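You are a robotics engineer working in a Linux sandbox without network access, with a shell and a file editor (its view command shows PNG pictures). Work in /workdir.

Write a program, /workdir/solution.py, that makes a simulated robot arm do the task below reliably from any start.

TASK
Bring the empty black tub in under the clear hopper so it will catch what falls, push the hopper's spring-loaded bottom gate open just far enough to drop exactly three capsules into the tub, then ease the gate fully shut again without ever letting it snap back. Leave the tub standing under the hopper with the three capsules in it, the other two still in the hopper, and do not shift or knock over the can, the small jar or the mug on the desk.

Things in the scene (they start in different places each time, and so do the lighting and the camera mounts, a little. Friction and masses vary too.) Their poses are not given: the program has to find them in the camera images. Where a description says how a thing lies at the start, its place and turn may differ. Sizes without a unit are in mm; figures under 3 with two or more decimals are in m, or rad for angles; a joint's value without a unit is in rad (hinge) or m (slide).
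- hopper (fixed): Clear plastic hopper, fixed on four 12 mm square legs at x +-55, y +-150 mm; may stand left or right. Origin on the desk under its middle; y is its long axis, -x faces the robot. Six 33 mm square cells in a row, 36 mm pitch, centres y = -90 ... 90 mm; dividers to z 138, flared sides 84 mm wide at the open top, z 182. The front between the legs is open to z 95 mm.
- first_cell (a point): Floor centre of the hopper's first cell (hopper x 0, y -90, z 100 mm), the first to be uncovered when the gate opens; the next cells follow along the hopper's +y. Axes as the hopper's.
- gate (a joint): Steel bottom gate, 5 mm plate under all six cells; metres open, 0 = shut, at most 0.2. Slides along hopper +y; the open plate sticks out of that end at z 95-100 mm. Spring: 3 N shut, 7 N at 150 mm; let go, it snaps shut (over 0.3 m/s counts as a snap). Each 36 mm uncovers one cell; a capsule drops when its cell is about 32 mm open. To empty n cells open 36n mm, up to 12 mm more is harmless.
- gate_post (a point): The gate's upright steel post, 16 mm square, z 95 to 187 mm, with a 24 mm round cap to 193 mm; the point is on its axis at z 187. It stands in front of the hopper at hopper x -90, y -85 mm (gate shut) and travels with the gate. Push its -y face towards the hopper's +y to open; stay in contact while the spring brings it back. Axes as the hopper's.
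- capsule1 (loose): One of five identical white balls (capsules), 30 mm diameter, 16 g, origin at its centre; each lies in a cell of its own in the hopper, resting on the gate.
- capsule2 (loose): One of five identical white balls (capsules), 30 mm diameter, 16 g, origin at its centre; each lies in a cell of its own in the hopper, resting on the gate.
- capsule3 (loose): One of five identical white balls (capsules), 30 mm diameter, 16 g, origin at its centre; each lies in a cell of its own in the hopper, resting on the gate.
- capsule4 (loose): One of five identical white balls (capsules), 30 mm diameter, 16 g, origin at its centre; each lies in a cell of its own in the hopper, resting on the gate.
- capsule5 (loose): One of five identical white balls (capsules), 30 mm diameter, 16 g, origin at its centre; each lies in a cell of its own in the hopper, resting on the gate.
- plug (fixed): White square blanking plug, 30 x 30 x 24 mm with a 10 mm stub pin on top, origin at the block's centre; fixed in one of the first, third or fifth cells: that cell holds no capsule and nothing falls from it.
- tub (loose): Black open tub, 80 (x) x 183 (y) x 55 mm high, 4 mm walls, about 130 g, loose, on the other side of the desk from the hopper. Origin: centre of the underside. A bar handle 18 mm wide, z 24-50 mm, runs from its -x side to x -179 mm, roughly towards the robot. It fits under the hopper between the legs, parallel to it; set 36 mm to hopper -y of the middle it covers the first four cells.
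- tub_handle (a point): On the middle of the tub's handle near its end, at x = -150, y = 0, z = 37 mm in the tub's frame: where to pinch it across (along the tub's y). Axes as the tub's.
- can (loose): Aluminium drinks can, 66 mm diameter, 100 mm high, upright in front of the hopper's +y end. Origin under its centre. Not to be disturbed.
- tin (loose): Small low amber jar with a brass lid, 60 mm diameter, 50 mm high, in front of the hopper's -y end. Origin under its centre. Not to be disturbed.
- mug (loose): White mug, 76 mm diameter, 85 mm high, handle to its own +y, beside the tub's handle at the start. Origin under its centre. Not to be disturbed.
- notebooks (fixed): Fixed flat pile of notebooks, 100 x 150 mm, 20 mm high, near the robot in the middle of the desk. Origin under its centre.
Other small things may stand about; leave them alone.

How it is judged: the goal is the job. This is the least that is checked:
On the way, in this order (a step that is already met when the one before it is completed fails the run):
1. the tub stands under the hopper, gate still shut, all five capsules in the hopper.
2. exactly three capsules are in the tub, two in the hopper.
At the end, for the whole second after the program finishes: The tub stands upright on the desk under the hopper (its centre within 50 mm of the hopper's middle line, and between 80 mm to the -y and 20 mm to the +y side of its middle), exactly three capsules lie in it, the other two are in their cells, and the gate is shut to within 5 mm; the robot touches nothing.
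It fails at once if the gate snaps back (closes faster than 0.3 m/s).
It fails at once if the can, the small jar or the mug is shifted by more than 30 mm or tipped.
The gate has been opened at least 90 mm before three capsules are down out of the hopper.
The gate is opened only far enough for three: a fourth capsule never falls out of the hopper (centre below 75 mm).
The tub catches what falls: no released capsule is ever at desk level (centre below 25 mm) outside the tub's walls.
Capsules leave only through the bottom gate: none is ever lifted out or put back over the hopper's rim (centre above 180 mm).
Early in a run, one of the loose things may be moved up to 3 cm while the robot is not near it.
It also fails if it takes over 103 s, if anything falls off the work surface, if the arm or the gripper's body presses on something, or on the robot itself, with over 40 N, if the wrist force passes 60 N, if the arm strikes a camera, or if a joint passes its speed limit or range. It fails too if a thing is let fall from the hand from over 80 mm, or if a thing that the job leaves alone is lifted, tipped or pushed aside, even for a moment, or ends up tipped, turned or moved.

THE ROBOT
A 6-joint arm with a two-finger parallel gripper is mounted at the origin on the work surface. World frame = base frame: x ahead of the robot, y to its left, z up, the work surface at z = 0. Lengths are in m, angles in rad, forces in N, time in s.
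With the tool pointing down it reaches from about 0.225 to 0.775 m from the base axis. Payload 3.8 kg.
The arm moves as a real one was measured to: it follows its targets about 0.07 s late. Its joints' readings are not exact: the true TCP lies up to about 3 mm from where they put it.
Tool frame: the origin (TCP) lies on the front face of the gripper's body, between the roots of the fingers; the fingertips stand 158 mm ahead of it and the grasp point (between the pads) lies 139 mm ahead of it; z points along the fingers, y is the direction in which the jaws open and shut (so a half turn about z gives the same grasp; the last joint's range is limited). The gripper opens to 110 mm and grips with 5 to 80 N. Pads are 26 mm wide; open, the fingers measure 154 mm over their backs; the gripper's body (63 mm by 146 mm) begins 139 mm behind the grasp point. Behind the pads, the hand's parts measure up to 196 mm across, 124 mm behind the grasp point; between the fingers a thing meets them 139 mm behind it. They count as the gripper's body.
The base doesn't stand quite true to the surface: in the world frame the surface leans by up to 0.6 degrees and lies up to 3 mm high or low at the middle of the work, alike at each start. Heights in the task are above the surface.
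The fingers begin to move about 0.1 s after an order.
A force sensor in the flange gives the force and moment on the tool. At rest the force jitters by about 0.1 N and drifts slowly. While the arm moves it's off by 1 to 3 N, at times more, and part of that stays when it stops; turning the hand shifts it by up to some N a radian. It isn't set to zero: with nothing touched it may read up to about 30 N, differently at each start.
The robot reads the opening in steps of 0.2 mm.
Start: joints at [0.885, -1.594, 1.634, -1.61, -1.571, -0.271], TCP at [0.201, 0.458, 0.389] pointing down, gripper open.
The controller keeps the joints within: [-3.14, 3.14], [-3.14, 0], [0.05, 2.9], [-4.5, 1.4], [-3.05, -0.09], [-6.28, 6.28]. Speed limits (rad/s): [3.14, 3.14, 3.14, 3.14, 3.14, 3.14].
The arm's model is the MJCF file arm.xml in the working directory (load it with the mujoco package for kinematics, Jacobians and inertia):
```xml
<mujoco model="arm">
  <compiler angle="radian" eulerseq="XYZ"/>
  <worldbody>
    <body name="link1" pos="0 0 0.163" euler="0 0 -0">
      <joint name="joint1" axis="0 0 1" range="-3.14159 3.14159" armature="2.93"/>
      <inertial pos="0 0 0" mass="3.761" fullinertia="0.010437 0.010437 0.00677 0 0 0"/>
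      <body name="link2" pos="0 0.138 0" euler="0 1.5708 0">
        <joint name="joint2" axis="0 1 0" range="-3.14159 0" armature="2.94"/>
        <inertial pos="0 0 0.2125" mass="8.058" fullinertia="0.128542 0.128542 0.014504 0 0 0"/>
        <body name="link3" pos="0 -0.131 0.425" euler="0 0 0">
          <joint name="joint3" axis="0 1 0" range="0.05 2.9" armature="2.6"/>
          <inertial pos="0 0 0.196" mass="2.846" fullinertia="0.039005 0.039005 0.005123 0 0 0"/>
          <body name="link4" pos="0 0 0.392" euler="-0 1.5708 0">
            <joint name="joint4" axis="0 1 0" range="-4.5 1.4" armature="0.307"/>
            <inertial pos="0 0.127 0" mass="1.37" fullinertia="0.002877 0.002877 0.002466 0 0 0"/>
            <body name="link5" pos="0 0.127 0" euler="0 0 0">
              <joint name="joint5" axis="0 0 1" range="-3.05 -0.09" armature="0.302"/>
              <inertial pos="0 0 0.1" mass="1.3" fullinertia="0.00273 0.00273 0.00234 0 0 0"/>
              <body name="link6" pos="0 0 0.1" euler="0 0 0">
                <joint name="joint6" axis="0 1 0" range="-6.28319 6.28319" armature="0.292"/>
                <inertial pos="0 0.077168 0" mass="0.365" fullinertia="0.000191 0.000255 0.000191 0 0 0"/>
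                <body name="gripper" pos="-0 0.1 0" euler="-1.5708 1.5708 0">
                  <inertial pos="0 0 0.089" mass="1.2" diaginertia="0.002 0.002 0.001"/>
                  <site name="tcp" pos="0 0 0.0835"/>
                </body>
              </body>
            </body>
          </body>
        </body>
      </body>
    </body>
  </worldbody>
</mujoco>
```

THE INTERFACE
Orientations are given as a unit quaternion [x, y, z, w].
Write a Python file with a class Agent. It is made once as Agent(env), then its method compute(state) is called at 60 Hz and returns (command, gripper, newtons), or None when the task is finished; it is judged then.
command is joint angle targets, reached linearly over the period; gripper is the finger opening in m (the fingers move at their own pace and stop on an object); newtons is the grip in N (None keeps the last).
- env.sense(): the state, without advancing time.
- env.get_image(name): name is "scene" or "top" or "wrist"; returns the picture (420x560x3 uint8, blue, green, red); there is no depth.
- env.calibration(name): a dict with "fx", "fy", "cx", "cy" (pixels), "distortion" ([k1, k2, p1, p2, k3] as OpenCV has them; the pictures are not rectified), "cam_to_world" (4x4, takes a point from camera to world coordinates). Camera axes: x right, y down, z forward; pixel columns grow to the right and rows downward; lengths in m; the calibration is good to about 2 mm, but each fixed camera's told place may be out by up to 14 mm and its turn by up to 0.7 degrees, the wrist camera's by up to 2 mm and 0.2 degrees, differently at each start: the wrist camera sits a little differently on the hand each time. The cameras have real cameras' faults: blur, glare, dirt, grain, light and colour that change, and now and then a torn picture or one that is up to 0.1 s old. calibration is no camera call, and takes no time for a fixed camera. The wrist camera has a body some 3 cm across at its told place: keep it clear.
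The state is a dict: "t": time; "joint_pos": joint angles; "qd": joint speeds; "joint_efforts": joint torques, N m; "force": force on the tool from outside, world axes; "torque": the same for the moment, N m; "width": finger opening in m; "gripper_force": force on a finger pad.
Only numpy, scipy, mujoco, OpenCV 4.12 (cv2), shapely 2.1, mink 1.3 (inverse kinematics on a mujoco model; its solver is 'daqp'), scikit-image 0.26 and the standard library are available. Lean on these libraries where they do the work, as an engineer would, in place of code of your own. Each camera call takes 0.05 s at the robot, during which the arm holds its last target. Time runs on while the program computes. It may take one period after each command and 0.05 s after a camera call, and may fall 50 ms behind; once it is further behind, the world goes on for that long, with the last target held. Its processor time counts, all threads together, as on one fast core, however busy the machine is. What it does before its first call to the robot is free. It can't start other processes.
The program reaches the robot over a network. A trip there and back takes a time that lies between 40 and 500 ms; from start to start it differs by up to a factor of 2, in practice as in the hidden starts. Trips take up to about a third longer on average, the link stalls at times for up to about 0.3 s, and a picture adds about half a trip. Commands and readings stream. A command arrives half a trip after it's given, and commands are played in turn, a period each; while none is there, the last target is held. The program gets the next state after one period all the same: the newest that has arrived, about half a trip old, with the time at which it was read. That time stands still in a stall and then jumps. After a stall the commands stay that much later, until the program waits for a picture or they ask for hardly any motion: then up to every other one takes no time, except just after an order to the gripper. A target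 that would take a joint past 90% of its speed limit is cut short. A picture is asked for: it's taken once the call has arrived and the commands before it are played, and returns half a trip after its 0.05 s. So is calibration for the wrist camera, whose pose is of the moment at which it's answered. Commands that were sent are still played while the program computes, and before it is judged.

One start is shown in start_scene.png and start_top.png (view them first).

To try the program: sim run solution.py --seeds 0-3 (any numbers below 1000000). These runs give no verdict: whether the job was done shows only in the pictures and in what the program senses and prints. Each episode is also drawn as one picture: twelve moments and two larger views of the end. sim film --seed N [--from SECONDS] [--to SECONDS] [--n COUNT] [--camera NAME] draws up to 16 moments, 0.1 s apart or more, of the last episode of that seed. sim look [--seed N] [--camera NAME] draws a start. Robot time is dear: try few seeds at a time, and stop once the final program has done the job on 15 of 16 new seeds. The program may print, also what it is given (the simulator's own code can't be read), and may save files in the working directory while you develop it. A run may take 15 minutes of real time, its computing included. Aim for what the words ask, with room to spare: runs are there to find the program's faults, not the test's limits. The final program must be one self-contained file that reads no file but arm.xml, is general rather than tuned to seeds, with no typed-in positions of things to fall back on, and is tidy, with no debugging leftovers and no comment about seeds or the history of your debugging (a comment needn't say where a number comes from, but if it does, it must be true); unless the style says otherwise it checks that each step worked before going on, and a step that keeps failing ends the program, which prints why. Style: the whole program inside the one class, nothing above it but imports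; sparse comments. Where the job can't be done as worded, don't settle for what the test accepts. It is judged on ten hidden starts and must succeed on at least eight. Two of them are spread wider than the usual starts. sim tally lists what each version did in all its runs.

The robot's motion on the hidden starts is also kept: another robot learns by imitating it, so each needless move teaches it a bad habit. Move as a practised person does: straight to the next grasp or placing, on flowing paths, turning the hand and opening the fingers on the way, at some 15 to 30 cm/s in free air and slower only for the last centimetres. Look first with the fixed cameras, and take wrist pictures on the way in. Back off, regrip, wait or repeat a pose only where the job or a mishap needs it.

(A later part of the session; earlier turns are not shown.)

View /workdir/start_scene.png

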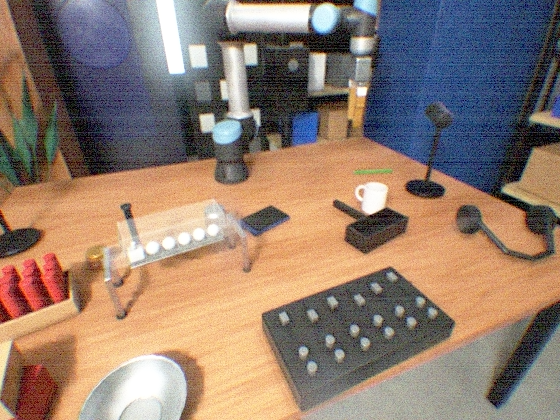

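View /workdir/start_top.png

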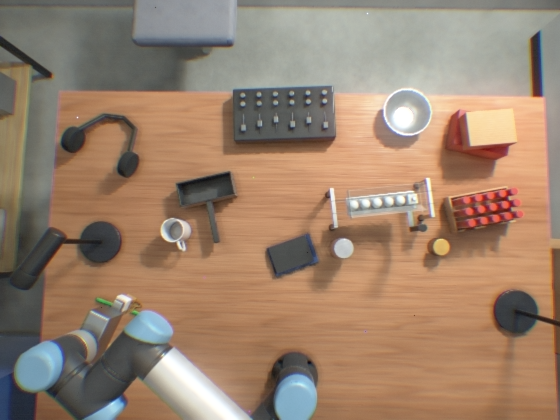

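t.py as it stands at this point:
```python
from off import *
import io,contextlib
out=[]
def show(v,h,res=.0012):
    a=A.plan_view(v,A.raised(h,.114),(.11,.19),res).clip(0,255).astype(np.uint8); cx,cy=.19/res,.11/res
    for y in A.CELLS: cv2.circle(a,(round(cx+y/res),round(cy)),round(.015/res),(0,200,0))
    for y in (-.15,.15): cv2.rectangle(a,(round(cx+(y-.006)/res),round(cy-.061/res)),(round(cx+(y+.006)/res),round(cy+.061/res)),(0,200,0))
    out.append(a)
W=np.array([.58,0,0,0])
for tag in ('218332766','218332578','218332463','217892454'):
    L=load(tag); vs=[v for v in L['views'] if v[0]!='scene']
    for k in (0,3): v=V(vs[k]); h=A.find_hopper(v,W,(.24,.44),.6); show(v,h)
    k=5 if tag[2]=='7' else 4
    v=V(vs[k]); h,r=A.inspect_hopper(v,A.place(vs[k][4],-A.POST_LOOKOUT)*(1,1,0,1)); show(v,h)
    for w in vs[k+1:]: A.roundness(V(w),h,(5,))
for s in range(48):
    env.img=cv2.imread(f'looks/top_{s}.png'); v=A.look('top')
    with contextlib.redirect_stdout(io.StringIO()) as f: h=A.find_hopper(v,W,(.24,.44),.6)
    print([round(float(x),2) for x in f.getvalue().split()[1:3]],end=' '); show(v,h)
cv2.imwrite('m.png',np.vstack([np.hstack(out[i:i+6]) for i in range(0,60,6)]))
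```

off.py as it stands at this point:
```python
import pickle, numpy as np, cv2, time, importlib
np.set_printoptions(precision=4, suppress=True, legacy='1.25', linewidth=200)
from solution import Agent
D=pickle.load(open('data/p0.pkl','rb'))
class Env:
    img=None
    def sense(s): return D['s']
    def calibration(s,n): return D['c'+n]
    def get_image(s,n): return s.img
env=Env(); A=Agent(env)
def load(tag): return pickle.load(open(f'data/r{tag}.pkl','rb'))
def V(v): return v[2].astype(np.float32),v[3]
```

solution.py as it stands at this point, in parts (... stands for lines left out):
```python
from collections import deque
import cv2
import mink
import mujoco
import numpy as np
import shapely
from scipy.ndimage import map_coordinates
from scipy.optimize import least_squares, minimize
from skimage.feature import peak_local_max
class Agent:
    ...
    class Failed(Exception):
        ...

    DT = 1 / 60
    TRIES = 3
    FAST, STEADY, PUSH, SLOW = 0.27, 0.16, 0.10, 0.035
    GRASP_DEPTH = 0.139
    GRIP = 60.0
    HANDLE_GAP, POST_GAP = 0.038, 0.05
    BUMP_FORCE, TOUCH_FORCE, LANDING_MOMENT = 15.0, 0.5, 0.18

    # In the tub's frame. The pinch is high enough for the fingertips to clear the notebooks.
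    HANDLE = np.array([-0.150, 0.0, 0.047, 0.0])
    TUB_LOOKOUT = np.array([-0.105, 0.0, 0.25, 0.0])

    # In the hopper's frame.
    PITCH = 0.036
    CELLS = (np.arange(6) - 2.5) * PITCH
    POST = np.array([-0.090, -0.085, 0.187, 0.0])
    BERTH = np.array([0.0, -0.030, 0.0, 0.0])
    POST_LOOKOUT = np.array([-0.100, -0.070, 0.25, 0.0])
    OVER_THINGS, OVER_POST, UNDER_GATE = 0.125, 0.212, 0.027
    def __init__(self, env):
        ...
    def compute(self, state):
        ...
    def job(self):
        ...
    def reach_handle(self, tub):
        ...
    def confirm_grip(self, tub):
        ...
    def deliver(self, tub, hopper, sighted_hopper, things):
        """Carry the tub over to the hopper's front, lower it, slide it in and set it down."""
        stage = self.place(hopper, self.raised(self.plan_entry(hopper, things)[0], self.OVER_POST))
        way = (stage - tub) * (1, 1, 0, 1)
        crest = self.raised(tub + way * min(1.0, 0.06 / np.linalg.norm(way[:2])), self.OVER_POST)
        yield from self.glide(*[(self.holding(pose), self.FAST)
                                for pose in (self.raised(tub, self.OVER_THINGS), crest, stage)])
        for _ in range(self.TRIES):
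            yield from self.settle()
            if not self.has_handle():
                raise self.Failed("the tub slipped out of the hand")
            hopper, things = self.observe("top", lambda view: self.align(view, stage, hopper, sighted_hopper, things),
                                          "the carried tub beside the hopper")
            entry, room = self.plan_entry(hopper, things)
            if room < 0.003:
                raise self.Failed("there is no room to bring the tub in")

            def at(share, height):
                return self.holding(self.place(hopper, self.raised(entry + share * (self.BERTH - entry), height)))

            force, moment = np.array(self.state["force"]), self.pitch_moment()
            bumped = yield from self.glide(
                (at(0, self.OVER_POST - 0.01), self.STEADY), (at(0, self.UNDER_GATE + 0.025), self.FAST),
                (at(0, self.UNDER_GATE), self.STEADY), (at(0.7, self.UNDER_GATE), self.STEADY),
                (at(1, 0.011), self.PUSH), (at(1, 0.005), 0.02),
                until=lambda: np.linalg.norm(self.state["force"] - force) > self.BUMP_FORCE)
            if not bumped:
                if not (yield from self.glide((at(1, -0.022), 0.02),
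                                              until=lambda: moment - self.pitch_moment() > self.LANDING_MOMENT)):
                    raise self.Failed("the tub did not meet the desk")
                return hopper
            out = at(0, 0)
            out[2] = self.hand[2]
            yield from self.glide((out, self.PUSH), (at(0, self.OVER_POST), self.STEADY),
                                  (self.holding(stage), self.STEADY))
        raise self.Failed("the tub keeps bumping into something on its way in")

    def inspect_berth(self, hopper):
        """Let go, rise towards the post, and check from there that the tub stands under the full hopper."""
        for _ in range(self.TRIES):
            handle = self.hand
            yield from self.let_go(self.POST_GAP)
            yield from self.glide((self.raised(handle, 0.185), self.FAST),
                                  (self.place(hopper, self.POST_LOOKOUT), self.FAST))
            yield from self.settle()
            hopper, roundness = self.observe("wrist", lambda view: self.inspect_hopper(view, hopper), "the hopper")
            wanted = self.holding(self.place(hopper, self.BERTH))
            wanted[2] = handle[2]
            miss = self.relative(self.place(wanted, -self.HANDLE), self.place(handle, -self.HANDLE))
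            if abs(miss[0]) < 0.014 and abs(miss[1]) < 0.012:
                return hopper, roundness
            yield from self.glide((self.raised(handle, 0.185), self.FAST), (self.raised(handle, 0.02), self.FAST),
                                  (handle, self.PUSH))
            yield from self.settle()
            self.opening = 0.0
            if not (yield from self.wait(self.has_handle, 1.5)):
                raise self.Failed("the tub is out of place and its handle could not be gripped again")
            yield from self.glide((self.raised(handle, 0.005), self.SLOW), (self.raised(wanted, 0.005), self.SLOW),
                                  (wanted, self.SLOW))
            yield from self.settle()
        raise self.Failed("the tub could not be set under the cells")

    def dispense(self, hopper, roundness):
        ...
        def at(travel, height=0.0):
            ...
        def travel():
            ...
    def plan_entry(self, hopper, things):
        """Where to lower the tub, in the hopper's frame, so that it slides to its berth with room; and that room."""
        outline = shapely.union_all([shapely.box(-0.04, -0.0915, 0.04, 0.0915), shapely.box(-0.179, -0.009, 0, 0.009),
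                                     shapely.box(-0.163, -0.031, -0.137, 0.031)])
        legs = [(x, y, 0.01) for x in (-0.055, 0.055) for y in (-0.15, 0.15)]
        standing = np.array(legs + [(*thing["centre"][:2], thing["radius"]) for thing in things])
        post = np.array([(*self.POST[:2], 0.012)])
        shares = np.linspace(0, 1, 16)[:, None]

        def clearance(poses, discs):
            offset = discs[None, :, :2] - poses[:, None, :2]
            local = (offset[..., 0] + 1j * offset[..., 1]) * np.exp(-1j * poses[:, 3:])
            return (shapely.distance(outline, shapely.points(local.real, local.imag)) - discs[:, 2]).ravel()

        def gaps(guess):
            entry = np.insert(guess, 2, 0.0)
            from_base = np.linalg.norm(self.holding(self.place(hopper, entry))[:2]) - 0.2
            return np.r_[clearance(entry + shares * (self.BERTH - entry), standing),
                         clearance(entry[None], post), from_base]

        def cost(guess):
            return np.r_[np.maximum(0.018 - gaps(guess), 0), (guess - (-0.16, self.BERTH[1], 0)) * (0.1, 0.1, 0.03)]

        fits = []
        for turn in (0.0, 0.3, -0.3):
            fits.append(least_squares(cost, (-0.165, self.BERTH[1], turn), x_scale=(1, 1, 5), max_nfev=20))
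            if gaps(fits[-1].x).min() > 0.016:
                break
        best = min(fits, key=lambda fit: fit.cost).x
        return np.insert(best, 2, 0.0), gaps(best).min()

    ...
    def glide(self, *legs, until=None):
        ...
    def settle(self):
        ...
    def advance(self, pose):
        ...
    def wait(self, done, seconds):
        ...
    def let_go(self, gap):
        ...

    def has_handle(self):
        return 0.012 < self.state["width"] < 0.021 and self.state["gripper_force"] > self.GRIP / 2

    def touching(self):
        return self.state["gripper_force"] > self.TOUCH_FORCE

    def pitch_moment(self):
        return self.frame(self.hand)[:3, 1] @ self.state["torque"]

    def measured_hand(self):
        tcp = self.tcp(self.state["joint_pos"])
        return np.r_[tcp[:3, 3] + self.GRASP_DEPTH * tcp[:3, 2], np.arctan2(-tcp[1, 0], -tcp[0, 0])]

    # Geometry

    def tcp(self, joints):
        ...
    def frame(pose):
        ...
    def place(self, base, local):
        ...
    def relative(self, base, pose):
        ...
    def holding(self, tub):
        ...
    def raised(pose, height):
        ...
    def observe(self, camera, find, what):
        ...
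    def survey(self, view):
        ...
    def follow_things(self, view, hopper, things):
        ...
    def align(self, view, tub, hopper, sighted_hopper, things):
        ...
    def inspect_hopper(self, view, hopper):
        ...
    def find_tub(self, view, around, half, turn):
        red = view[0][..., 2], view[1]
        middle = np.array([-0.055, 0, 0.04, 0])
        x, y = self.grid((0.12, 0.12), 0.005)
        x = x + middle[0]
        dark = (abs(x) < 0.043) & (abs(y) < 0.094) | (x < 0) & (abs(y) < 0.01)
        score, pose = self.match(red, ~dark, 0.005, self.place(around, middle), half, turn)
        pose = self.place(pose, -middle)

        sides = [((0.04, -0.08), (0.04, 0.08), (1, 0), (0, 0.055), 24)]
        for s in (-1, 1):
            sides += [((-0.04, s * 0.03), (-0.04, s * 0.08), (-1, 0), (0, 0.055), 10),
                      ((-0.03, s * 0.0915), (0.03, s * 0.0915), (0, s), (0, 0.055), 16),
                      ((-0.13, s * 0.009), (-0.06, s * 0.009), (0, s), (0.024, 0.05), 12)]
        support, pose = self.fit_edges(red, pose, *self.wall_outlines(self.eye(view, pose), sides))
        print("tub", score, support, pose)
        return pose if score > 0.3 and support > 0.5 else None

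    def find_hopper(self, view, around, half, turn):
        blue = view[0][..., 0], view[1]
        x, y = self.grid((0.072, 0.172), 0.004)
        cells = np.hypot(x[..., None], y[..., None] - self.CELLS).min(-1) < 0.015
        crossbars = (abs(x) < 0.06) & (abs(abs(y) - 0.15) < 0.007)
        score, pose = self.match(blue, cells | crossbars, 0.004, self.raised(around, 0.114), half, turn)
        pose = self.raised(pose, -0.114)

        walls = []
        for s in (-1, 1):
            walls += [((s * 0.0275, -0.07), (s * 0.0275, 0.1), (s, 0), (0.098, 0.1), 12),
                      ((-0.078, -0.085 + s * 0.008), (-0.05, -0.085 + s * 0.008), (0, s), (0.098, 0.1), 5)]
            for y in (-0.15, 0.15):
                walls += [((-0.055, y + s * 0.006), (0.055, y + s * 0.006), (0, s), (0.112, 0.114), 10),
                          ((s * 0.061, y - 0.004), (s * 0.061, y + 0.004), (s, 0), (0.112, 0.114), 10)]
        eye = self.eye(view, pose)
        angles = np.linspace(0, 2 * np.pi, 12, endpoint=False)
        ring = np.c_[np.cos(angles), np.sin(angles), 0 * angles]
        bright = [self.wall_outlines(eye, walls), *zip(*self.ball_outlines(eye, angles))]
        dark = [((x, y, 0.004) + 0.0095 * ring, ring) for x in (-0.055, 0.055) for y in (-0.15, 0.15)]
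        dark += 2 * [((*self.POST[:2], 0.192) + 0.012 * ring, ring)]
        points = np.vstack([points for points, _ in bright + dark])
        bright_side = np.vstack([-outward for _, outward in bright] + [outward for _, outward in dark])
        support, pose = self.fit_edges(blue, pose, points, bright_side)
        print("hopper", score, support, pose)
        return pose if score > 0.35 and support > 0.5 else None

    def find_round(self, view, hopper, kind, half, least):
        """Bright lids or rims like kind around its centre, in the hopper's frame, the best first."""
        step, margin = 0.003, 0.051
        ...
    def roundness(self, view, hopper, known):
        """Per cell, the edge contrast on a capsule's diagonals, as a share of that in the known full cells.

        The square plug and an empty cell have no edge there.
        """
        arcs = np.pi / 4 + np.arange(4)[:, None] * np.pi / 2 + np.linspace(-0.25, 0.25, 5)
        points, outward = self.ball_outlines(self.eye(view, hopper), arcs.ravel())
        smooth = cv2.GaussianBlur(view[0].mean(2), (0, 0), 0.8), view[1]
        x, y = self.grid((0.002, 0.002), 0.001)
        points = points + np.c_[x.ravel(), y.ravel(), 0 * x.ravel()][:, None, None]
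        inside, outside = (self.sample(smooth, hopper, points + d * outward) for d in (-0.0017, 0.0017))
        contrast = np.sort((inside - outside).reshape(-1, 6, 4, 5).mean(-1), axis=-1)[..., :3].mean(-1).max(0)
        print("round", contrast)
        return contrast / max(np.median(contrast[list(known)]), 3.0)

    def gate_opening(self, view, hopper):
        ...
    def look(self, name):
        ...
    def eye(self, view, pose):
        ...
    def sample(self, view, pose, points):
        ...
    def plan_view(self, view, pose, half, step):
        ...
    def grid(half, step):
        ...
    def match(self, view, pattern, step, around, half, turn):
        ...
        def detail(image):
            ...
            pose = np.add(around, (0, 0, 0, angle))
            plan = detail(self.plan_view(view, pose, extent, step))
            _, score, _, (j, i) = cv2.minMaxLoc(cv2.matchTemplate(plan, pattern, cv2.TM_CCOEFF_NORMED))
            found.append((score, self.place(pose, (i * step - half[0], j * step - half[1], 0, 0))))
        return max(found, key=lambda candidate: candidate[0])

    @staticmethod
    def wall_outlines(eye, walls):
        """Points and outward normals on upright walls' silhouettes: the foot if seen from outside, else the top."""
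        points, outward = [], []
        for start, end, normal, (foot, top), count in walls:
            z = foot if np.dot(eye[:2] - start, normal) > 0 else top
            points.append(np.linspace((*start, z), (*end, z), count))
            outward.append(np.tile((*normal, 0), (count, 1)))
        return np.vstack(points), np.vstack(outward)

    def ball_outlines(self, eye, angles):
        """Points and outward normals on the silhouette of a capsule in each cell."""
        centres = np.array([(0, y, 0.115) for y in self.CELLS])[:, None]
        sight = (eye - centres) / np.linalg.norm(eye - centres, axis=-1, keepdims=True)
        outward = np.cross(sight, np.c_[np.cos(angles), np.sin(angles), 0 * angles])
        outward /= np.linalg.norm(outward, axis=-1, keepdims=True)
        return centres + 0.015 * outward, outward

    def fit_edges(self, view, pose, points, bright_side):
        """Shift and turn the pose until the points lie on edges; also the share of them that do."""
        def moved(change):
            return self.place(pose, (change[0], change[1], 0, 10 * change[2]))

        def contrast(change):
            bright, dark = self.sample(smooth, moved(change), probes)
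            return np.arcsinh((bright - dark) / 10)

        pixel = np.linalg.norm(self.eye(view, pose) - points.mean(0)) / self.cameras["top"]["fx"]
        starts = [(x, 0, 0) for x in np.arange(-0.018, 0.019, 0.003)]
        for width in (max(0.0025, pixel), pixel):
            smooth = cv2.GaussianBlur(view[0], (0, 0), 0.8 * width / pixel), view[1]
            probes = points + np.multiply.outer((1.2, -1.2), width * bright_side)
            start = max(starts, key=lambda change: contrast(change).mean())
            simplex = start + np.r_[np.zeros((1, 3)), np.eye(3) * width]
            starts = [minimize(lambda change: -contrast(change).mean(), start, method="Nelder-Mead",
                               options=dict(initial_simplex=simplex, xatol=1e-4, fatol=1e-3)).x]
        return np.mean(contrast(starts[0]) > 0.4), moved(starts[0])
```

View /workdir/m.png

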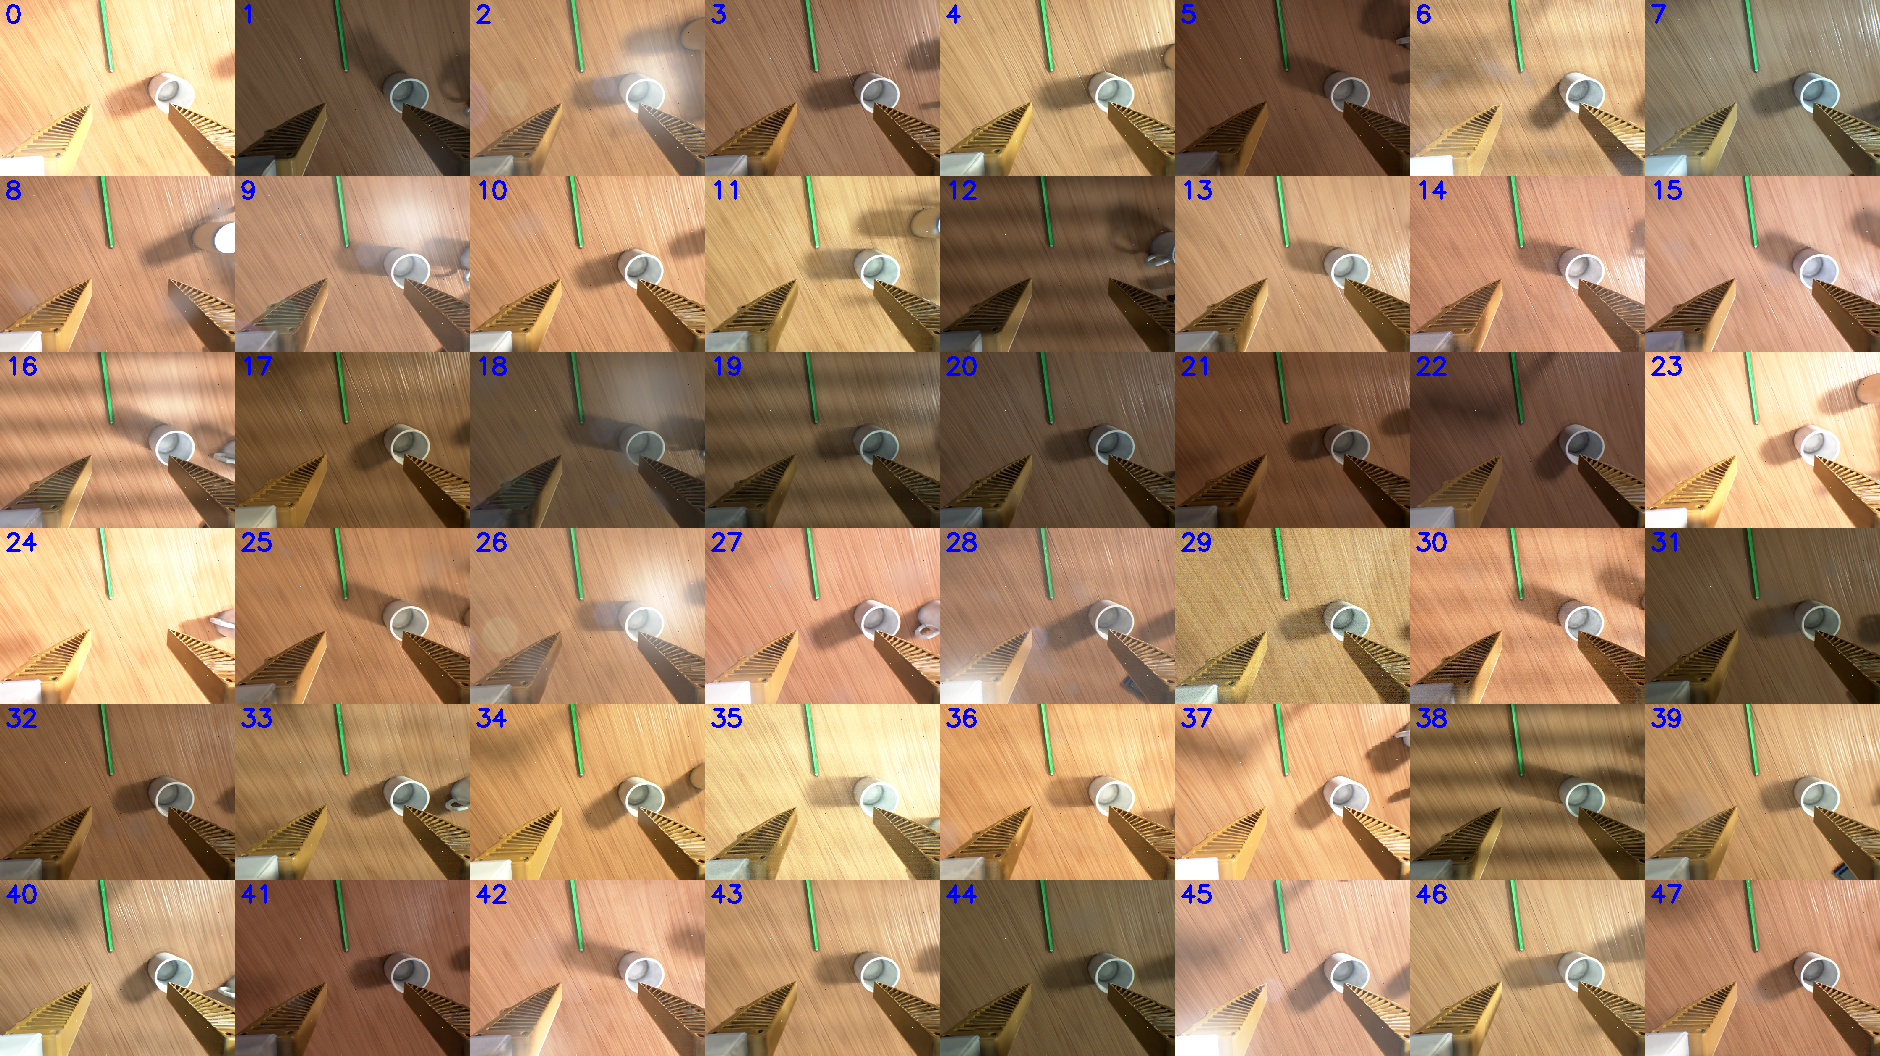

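```bash
cd /workdir; python - <<'E'
s=open('solution.py').read()
s=s.replace("np.arange(-0.018, 0.019, 0.003)","np.arange(-0.036, 0.037, 0.003)")
s=s.replace("BUMP_FORCE, TOUCH_FORCE, LANDING_MOMENT = 15.0, 0.5, 0.18","BUMP_FORCE, LANDING_FORCE, TOUCH_FORCE = 15.0, 2.5, 0.5")
s=s.replace('''force, moment = np.array(self.state["force"]), self.pitch_moment()''','''force = np.array(self.state["force"])''')
s=s.replace('''                if not (yield from self.glide((at(1, -0.022), 0.02),
                                              until=lambda: moment - self.pitch_moment() > self.LANDING_MOMENT)):
''','''                hanging = self.state["force"][2]
                if not (yield from self.glide((at(1, -0.02), 0.02),
                                              until=lambda: self.state["force"][2] - hanging > self.LANDING_FORCE)):
''')
s=s.replace('''    def pitch_moment(self):
        return self.frame(self.hand)[:3, 1] @ self.state["torque"]

''','')
s=s.replace("np.linspace(-0.25, 0.25, 5)","np.linspace(-0.16, 0.16, 5)").replace("self.grid((0.002, 0.002), 0.001)","self.grid((0.0015, 0.0015), 0.00075)")
s=s.replace('''            if abs(miss[0]) < 0.014''','''            print("miss", miss, handle)
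            if abs(miss[0]) < 0.014''')
open('solution.py','w').write(s)
E
python t.py | head -40; cat solution.py dbg_tail.py > dev.py; sim run dev.py --seeds 18,23,24,29
```

```text
hopper 0.7234780788421631 0.8643410852713178 [ 0.6807  0.2255  0.     -0.2511]
hopper 0.735207200050354 0.8527131782945736 [ 0.6807  0.2255  0.     -0.2515]
hopper 0.4632725715637207 0.7015503875968992 [ 0.6675  0.2242  0.     -0.2362]
round [41.4537 57.4987  4.1746 35.5926 34.7817 32.1587]
round [ 0.938  31.968  -3.3452 71.853  39.7193 30.3809]
round [ 0.0423 26.595  -3.1786 77.8026 41.9423 34.1014]
round [ 1.8859  0.8338  2.0598 33.2335 33.2004 31.3709]
round [ 1.7575  0.7094  1.84   34.1799 34.0812 31.4122]
round [ 1.7445  0.677   1.7789 33.9866 33.6217 31.4148]
hopper 0.5483627915382385 0.6511627906976745 [ 0.5353  0.2895  0.     -0.2384]
hopper 0.5530330538749695 0.7170542635658915 [ 0.5357  0.2895  0.     -0.2358]
hopper 0.6886878609657288 0.7790697674418605 [ 0.55    0.2891  0.     -0.2291]
round [14.8895 59.3417 66.2311 51.2307 54.0082 43.0679]
round [21.5487 55.5329 63.0009 50.5076 52.0299 45.264 ]
round [-12.7531  -5.0838  -9.9748  70.5691  57.6382  51.8775]
round [ 2.4898  0.9339  0.2837 -2.9064 67.8981 56.8746]
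round [17.218  -0.6156 -0.3592  9.1646 56.2363 49.7876]
hopper 0.7726713418960571 0.9224806201550387 [ 0.569  -0.0737  0.     -0.1218]
hopper 0.774389922618866 0.9108527131782945 [ 0.569  -0.0738  0.     -0.1214]
hopper 0.7178386449813843 0.8023255813953488 [ 0.5557 -0.0843  0.     -0.1139]
round [50.1859 72.7853 75.4033 71.0075  7.2761 44.3919]
round [10.5341 15.9764 32.2004 69.4904 11.9623 60.6817]
round [ 5.4838 -2.2026  1.9183 68.0174  7.1754 48.8594]
hopper 0.5855909585952759 0.8604651162790697 [ 0.5935 -0.1619  0.      0.2271]
hopper 0.5745865702629089 0.8604651162790697 [ 0.5935 -0.1619  0.      0.2269]
hopper 0.6380353569984436 0.7286821705426356 [ 0.6013 -0.1831  0.      0.2288]
round [37.5521 51.6718 55.0898 41.4787  7.8329 26.1844]
round [ 4.1153 14.8043  5.5777 41.3999  8.7477 50.2845]
round [-0.5126 -0.6805  1.6195 33.257   5.277  25.6037]
[0.65, 0.84] [0.58, 0.86] [0.75, 0.9] [0.75, 0.9] [0.76, 0.95] [0.58, 0.9] [0.73, 0.85] [0.79, 0.83] [0.72, 0.93] [0.52, 0.83] [0.7, 0.94] [0.63, 0.9] [0.62, 0.79] [0.74, 0.91] [0.66, 0.86] [0.76, 0.92] [0.77, 0.86] [0.7, 0.86] [0.52, 0.75] [0.82, 0.87] [0.6, 0.84] [0.68, 0.9] [0.75, 0.87] [0.75, 0.9] [0.8, 0.81] [0.78, 0.9] [0.77, 0.86] [0.71, 0.86] [0.73, 0.84] [0.75, 0.9] [0.76, 0.88] [0.64, 0.83] [0.77, 0.89] [0.74, 0.86] [0.78, 0.91] [0.68, 0.9] [0.72, 0.86] [0.66, 0.9] [0.73, 0.84] [0.74, 0.89] [0.77, 0.85] [0.7, 0.77] [0.71, 0.81] [0.82, 0.87] [0.74, 0.86] [0.6, 0.83] [0.8, 0.88] [0.72, 0.85] seed 18: ran (19.3 s, 0.22 s of it while the program computed)
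  peaks (forces smoothed over 0.04 s; joint_speed as a share of its limit): {'wrist_N': 6.05, 'joint_speed': 0.28}
  printed:
    TAG 218708542
    hopper 0.4926377534866333 0.689922480620155 [ 0.703  -0.1976  0.     -0.2102]
    tub 0.6409338712692261 0.87 [ 0.6343  0.1859  0.     -0.0685]
    tub 0.5386751890182495 0.89 [ 0.6398  0.1713  0.     -0.061 ]
    hopper 0.4851968586444855 0.7558139534883721 [ 0.7051 -0.1985  0.     -0.1932]
    tub 0.6275643110275269 0.93 [ 0.5438 -0.2001  0.212  -0.2423]
    hopper 0.6793736815452576 0.748062015503876 [ 0.6972 -0.2091  0.     -0.2053]
    round [70.3452 82.7619 83.6148 73.68   -0.1008 41.3031]
    miss [0.0094 0.0095 0.     0.0443] [ 0.5541 -0.207   0.041  -0.161 ]
    round [ 6.1023  7.1601 25.0315 75.2078  8.7579 72.4915]
    round [ 1.0218 -4.0509  2.3338 61.2614  0.249  39.0574]
    final 2 -8.673617379884035e-18 0.018779918403378962 0.01819849835272097
    Done: three capsules let out over the tub, two left in the hopper, gate shut.
seed 23: ran (22.73 s, 0.27 s of it while the program computed)
  peaks (forces smoothed over 0.04 s; joint_speed as a share of its limit): {'wrist_N': 6.96, 'joint_speed': 0.25}
  printed:
    TAG 218709317
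    hopper 0.7444407343864441 0.875968992248062 [ 0.5753  0.3009  0.     -0.2079]
    tub 0.5735849142074585 0.96 [ 0.6341 -0.2725  0.     -0.3453]
    tub 0.6416730880737305 0.82 [ 0.6445 -0.2603  0.     -0.3084]
    hopper 0.7672167420387268 0.872093023255814 [ 0.5753  0.3008  0.     -0.2083]
    tub 0.5982052087783813 1.0 [ 0.4097  0.3069  0.212  -0.053 ]
    hopper 0.5969832539558411 0.7751937984496124 [ 0.572   0.3097  0.     -0.1868]
    round [ 5.7488 53.9981 46.3335 47.5684 45.1354 46.7913]
    miss [0.0052 0.0045 0.     0.0065] [ 0.4248  0.3106  0.0447 -0.1804]
    round [ 18.1186 -16.3766  37.4092  13.0141  74.6213  45.9623]
    round [ 1.0659  1.5308  1.8887  7.4342 43.1089 48.4755]
    final 2 -0.0010000000000000078 0.01778752153670575 0.017308513917038942
    Done: three capsules let out over the tub, two left in the hopper, gate shut.
seed 24: ran (20.12 s, 0.34 s of it while the program computed)
  peaks (forces smoothed over 0.04 s; joint_speed as a share of its limit): {'wrist_N': 7.03, 'joint_speed': 0.31}
  printed:
    TAG 218708618
    hopper 0.7907689213752747 0.8294573643410853 [ 0.5692 -0.1447  0.      0.0069]
    tub 0.5457607507705688 0.84 [ 0.5519  0.1592  0.     -0.1643]
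    tub 0.6580191254615784 0.84 [ 0.5711  0.1468  0.     -0.1812]
    hopper 0.8003544211387634 0.8488372093023255 [ 0.5694 -0.1446  0.      0.0077]
    tub 0.7211536765098572 1.0 [ 0.4178 -0.1745  0.212  -0.0156]
    hopper 0.5592274069786072 0.7054263565891473 [ 0.5794 -0.1644  0.      0.01  ]
    round [39.3455 39.5595  7.7996 15.5181 19.2992 30.8247]
    miss [0.0006 0.0094 0.     0.0202] [ 0.4304 -0.1895  0.041   0.0301]
    round [10.1563 28.7911 10.7566 12.1029 70.0151 29.8994]
    round [ 2.4106  0.7322  7.9994  3.1495 18.7815 29.2237]
    final 2 -8.673617379884035e-18 0.015651902661615508 0.015451666618755855
    Done: three capsules let out over the tub, two left in the hopper, gate shut.
seed 29: ran (21.65 s, 0.15 s of it while the program computed)
  peaks (forces smoothed over 0.04 s; joint_speed as a share of its limit): {'wrist_N': 6.97, 'joint_speed': 0.26}
  printed:
    TAG 218708672
    hopper 0.7337635159492493 0.875968992248062 [ 0.6787  0.1079  0.     -0.1093]
    tub 0.6892827749252319 0.91 [ 0.5645 -0.3534  0.     -0.2202]
    tub 0.680539071559906 0.86 [ 0.5662 -0.3591  0.     -0.241 ]
    hopper 0.7504333257675171 0.8798449612403101 [ 0.6788  0.1079  0.     -0.1112]
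    tub 0.6187111735343933 0.99 [ 0.5153  0.0899  0.212  -0.1017]
    hopper 0.6444869041442871 0.7558139534883721 [ 0.6801  0.1064  0.     -0.1075]
    round [ 6.0739 69.8671 67.4274 63.1318 53.1049 47.3711]
    miss [ 0.0013  0.0004  0.     -0.0113] [ 0.5293  0.0947  0.042  -0.1189]
    round [ 9.8522 -8.1244 22.1204 14.8333 79.9146 75.4533]
    round [ 4.7773  3.6592  1.1595 13.003  57.0599 46.6435]
    final 2 -0.0010000000000000078 0.01719179041131859 0.017305063620384184
    Done: three capsules let out over the tub, two left in the hopper, gate shut.
seed 18 drawn, picture: /workdir/pics/film_11_18.png
seed 23 drawn, picture: /workdir/pics/film_11_23.png
seed 24 drawn, picture: /workdir/pics/film_11_24.png
seed 29 drawn, picture: /workdir/pics/film_11_29.png
4 run
```

```bash
cd /workdir; cat > t.py <<'E'
from off import *
import io,contextlib
out=[];W=np.array([.58,0,0,0])
def q(f,*a):
    with contextlib.redirect_stdout(io.StringIO()): return f(*a)
for tag in ('218708542','218709317','218708618','218708672','218332766','218332578','218332463'):
    L=load(tag); vs=L['views']; v=V(vs[3]); tub=A.place(vs[3][4],-A.HANDLE)
    hw=q(A.find_hopper,V(vs[4]),A.place(vs[4][4],-A.POST_LOOKOUT)*(1,1,0,1),(.02,.02),.06)
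    print(tag,hw)
    for ch in (0,1,2):
        vv=(v[0][...,[ch]*3],v[1]); t=q(A.find_tub,vv,tub,(.045,.045),.06); h=q(A.find_hopper,vv,hw,(.04,.04),.06)
        print('  ch',ch,'tub-err',(t-tub)*1e3, 'hop-err',None if h is None else (h-hw)*1e3)
    b=A.plan_view(v,A.raised(t,.055),(.13,.14),.0006).clip(0,255).astype(np.uint8)
    P=lambda z,x,y:A.eye(v,t)[:2]+(np.array([x,y])-A.eye(v,t)[:2])*(A.eye(v,t)[2]-.055)/(A.eye(v,t)[2]-z)
    for z,c in ((0,(255,0,0)),(.055,(0,255,0))):
        cv2.polylines(b,[np.array([((P(z,x,y)+(.13,.14))/.0006)[::-1] for x,y in ((-.04,-.0915),(.04,-.0915),(.04,.0915),(-.04,.0915))]).round().astype(np.int32)],True,c)
    out.append(b)
out.append(b*0)
cv2.imwrite('m.png',np.vstack([np.hstack(out[:4]),np.hstack(out[4:])]))
E
python t.py
```

View /workdir/m.png

```text
218708542 [ 0.6972 -0.2091  0.     -0.2053]
  ch 0 tub-err [-2.4541 14.4506 -0.     -3.8085] hop-err [ 7.9589 10.5431  0.     12.547 ]
  ch 1 tub-err [ -2.9887   7.9807  -0.     -38.598 ] hop-err [ -9.5434  13.4201   0.     -69.7496]
  ch 2 tub-err [ -2.0351   8.0723  -0.     -31.4543] hop-err None
218709317 [ 0.572   0.3097  0.     -0.1868]
  ch 0 tub-err [ -2.9206  -9.9131  -0.     -30.3227] hop-err [  3.2452  -8.9628   0.     -20.9297]
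  ch 1 tub-err [ -2.603   -8.7854  -0.     -31.2239] hop-err [  3.5779  -7.5654   0.     -21.6011]
  ch 2 tub-err [ -2.3771  -7.7981  -0.     -27.98  ] hop-err [  4.0531  -6.9383   0.     -21.007 ]
218708618 [ 0.5794 -0.1644  0.      0.01  ]
  ch 0 tub-err [-12.3128  14.0238  -0.     -33.6667] hop-err [-10.0541  19.7095   0.      -1.7469]
  ch 1 tub-err [-11.5232  13.8502  -0.     -29.5325] hop-err [-9.8473 18.8572  0.     -4.7505]
  ch 2 tub-err [-10.6737  13.7561  -0.     -22.2417] hop-err [-9.1581 17.8853  0.     -5.1655]
218708672 [ 0.6801  0.1064  0.     -0.1075]
  ch 0 tub-err [ 8.7389 -1.1387 -0.     12.353 ] hop-err [-1.3769  1.4499  0.     -3.6099]
  ch 1 tub-err [ 8.1327 -0.8257 -0.     14.8338] hop-err [-0.9503  1.7613  0.      0.7323]
  ch 2 tub-err [-2.8573 -0.0489 -0.      7.3979] hop-err [-0.4529  1.8486  0.      1.637 ]
218332766 [ 0.6675  0.2242  0.     -0.2362]
  ch 0 tub-err [  9.3797   2.6541  -0.     -10.4317] hop-err [ 13.1982   1.2864   0.     -15.2389]
  ch 1 tub-err [10.3035  3.6815 -0.     -3.2974] hop-err [ 13.6358   2.0668   0.     -15.2441]
  ch 2 tub-err [11.0986  4.6708 -0.     -3.4439] hop-err [ 14.028    2.7522   0.     -14.0057]
218332578 [ 0.55    0.2891  0.     -0.2291]
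  ch 0 tub-err [-5.8118 -2.6934 -0.      3.3244] hop-err [-14.4078   0.3819   0.      -7.0608]
  ch 1 tub-err [-20.1845   0.3672  -0.       0.3171] hop-err [-14.2366   1.4659   0.      -5.2481]
  ch 2 tub-err [-19.3721   1.1811  -0.       1.553 ] hop-err None
218332463 [ 0.5557 -0.0843  0.     -0.1139]
  ch 0 tub-err [21.3502  7.5005 -0.     -9.5394] hop-err [13.3554 10.4205  0.     -7.7715]
  ch 1 tub-err [ 8.0364  8.615  -0.     -3.9733] hop-err [13.5506 10.2222  0.     -9.8166]
  ch 2 tub-err [ 8.3728  8.2873 -0.     -0.9419] hop-err [13.8989 10.1333  0.     -9.7077]
```

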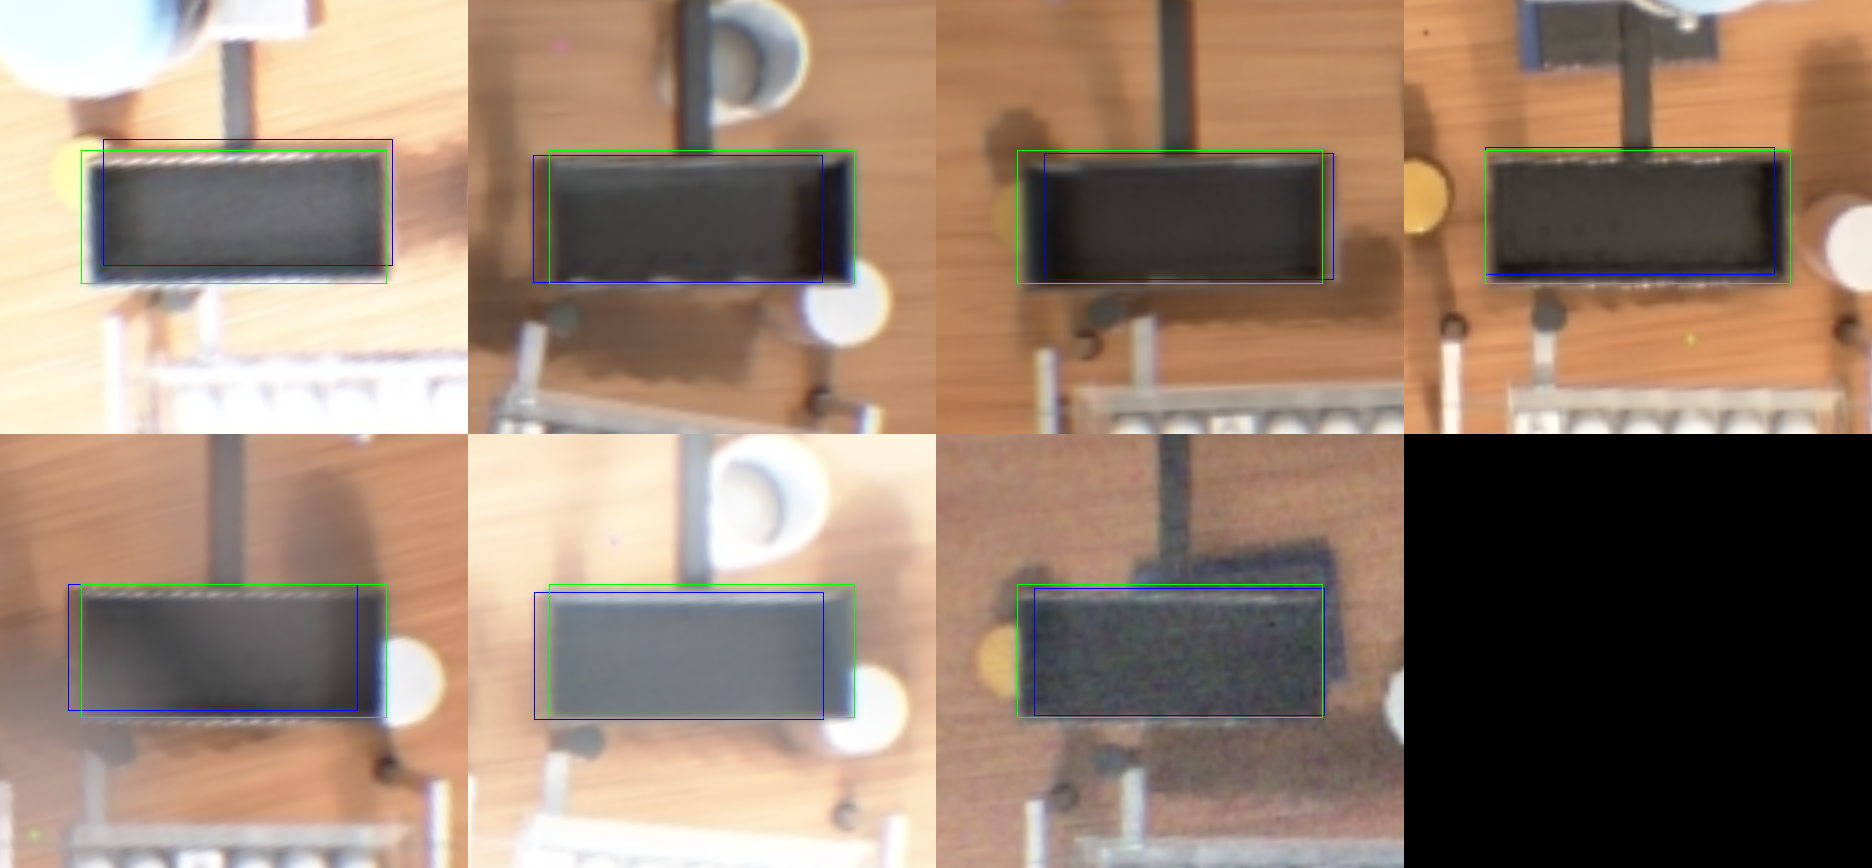

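```bash
cd /workdir; python - <<'E'
s=open('solution.py').read()
a=s.index('        sides = [((0.04'); b=s.index('        print("tub"')
s=s[:a]+'''        # From far away the glossy rim blends into the desk and only the opening looks dark.
        inset = 0.0035 if self.eye(view, pose)[2] > 0.7 else 0.0
        x, y = 0.04 - inset, 0.0915 - inset
        edges = []
        for s in (-1, 1):
            edges += [self.edge((x, s * 0.005), (x, s * 0.08), 0.055, (1, 0), 12),
                      self.edge((-x, s * 0.02), (-x, s * 0.08), 0.055, (-1, 0), 12),
                      self.edge((-0.03, s * y), (0.03, s * y), 0.055, (0, s), 16),
                      self.edge((-0.13, s * 0.009), (-0.05, s * 0.009), 0.05, (0, s), 12)]
        support, pose = self.fit_edges(red, pose, edges)
'''+s[b:]
a=s.index('        walls = []'); b=s.index('        print("hopper"')
s=s[:a]+'''        angles = np.linspace(0, 2 * np.pi, 12, endpoint=False)
        ring = np.c_[np.cos(angles), np.sin(angles), 0 * angles]
        cap = (*self.POST[:2], 0.192) + 0.012 * ring, ring
        feet = [((x, y, 0.004) + 0.0095 * ring, ring) for x, y in self.LEGS]
        balls = [(points, -outward) for points, outward in zip(*self.ball_outlines(self.eye(view, pose), angles))]
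        gate, bars = [], []
        for s in (-1, 1):
            gate += [self.edge((s * 0.0275, -0.07), (s * 0.0275, 0.1), 0.1, (-s, 0), 12),
                     self.edge((-0.078, self.POST[1] + s * 0.008), (-0.05, self.POST[1] + s * 0.008), 0.1, (0, -s), 5)]
            for y in (-0.15, 0.15):
                bars += [self.edge((-0.055, y + s * 0.006), (0.055, y + s * 0.006), 0.113, (0, -s), 10),
                         self.edge((s * 0.061, y - 0.004), (s * 0.061, y + 0.004), 0.113, (-s, 0), 10)]
        support, pose = self.fit_edges(blue, pose, 2 * [cap] + feet + balls + gate + bars)
'''+s[b:]
a=s.index('    def wall_outlines'); b=s.index('    def ball_outlines')
s=s[:a]+'''    def edge(start, end, height, bright_side, count):
        return np.linspace((*start, height), (*end, height), count), np.tile((*bright_side, 0), (count, 1))

'''+s[b:]
s=s.replace('''pose, points, bright_side):
        """Shift and turn the pose until the points lie on edges; also the share of them that do."""
''','''pose, edges):
        """Shift and turn the pose until the (points, bright side) edges fit; also the share of points that do."""
        points, bright_side = (np.vstack(part) for part in zip(*edges))

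''')
s=s.replace("    POST = np","    LEGS = ((-0.055, -0.15), (-0.055, 0.15), (0.055, -0.15), (0.055, 0.15))\n    POST = np")
s=s.replace("for x in (-0.055, 0.055) for y in (-0.15, 0.15)]\n        standing","for x, y in self.LEGS]\n        standing")
open('solution.py','w').write(s)
E
cat > t2.py <<'E'
from off import *
import io,contextlib
def q(f,*a):
    with contextlib.redirect_stdout(io.StringIO()) as o: r=f(*a)
    return r,np.round([float(x) for x in o.getvalue().split()[1:3]],2)
W=np.array([.58,0,0,0])
for tag in ('218708542','218709317','218708618','218708672','218332766','218332578','218332463'):
    L=load(tag); vs=L['views']; v=V(vs[3]); tub=A.place(vs[3][4],-A.HANDLE)
    hw,s0=q(A.find_hopper,V(vs[4]),A.place(vs[4][4],-A.POST_LOOKOUT)*(1,1,0,1),(.02,.02),.06)
    t,s1=q(A.find_tub,v,tub,(.045,.045),.06)
    hs=[q(A.find_hopper,V(vs[k]),W,(.24,.44),.6) for k in (0,2,3)]
    t0,s2=q(A.find_tub,V(vs[0]),W,(.24,.44),.8); t1,s3=q(A.find_tub,V(vs[1]),t0,(.065,.065),.4)
    print(tag,s0,s1,s2,s3,'tubyaw',round(t[3]-tub[3],3),'first',((t0-t1)*1e3).round(1),'vs old',((t1-A.place(vs[2][4],-A.HANDLE))*1e3).round(1))
    for h,s in hs: print('    ',s,(A.relative(hw,h+(tub-t)*(1,1,1,0))*1e3).round(1))
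E
python t2.py
```

```text
218708542 [0.68 0.74] [0.62 0.94] [0.64 0.95] [0.53 0.88] tubyaw -0.012 first [-0.5 11.2  0.  -6.3] vs old [ 0.3  0.3 -0.  -7.3]
     [0.49 0.69] [ 3.9  2.2  0.  -6.8]
     [0.5  0.71] [ 4.1  2.   0.  -5.2]
     [0.47 0.76] [ 6.3  1.7  0.  11.2]
218709317 [0.6  0.77] [0.6  0.99] [0.57 0.78] [0.64 0.85] tubyaw -0.004 first [ -6.  -11.    0.  -22.5] vs old [ 1.7 -1.  -0.  -7.6]
     [0.74 0.88] [  4.2   0.4   0.  -20.7]
     [0.75 0.88] [  4.2   0.4   0.  -20.3]
     [0.74 0.87] [  4.2   0.3   0.  -20.4]
218708618 [0.56 0.71] [0.72 1.  ] [0.55 0.86] [0.64 0.88] tubyaw -0.017 first [-15.9  19.5   0.   18. ] vs old [  5.9  -1.4  -0.  -13. ]
     [0.79 0.83] [-2.9  3.   0.  -3.4]
     [0.79 0.83] [-3.   3.   0.  -3.4]
     [0.79 0.85] [-2.8  3.2  0.  -3. ]
218708672 [0.64 0.76] [0.61 0.99] [0.69 0.97] [0.68 0.79] tubyaw 0.022 first [-2.2  4.7  0.   4.3] vs old [ 5.4 -0.4 -0.  -0.5]
     [0.73 0.88] [-1.2  1.7  0.  -1.1]
     [0.73 0.88] [-1.3  1.6  0.  -0.8]
     [0.73 0.88] [-1.2  1.7  0.  -2.5]
218332766 [0.46 0.69] [0.64 1.  ] [0.71 0.97] [0.71 0.94] tubyaw 0.003 first [ 11.3   1.6   0.  -11.9] vs old [-0.2  0.6 -0.  -1.9]
     [0.72 0.86] [ -0.9  -1.6   0.  -14.8]
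     [0.73 0.86] [ -1.   -1.5   0.  -15.5]
     [0.74 0.85] [ -0.8  -1.5   0.  -15.6]
218332578 [0.69 0.77] [0.75 1.  ] [0.72 0.92] [0.65 0.78] tubyaw 0.011 first [-7.2 -1.9  0.  22.5] vs old [-5.2  3.5 -0.   5.7]
     [0.55 0.65] [-0.   0.6  0.  -9.5]
     [0.56 0.73] [ 0.2  0.7  0.  -8.7]
     [0.55 0.72] [ 0.3  0.7  0.  -7.6]
218332463 [0.72 0.81] [0.55 0.98] [0.62 0.91] [0.58 0.91] tubyaw -0.019 first [ 17.   12.    0.  -20.9] vs old [ 1.   3.3 -0.  17.4]
     [0.77 0.92] [-1.3  2.5  0.  -7.3]
     [0.74 0.85] [ -0.5   2.5   0.  -14.5]
     [0.77 0.91] [-1.1  2.5  0.  -7.5]
```

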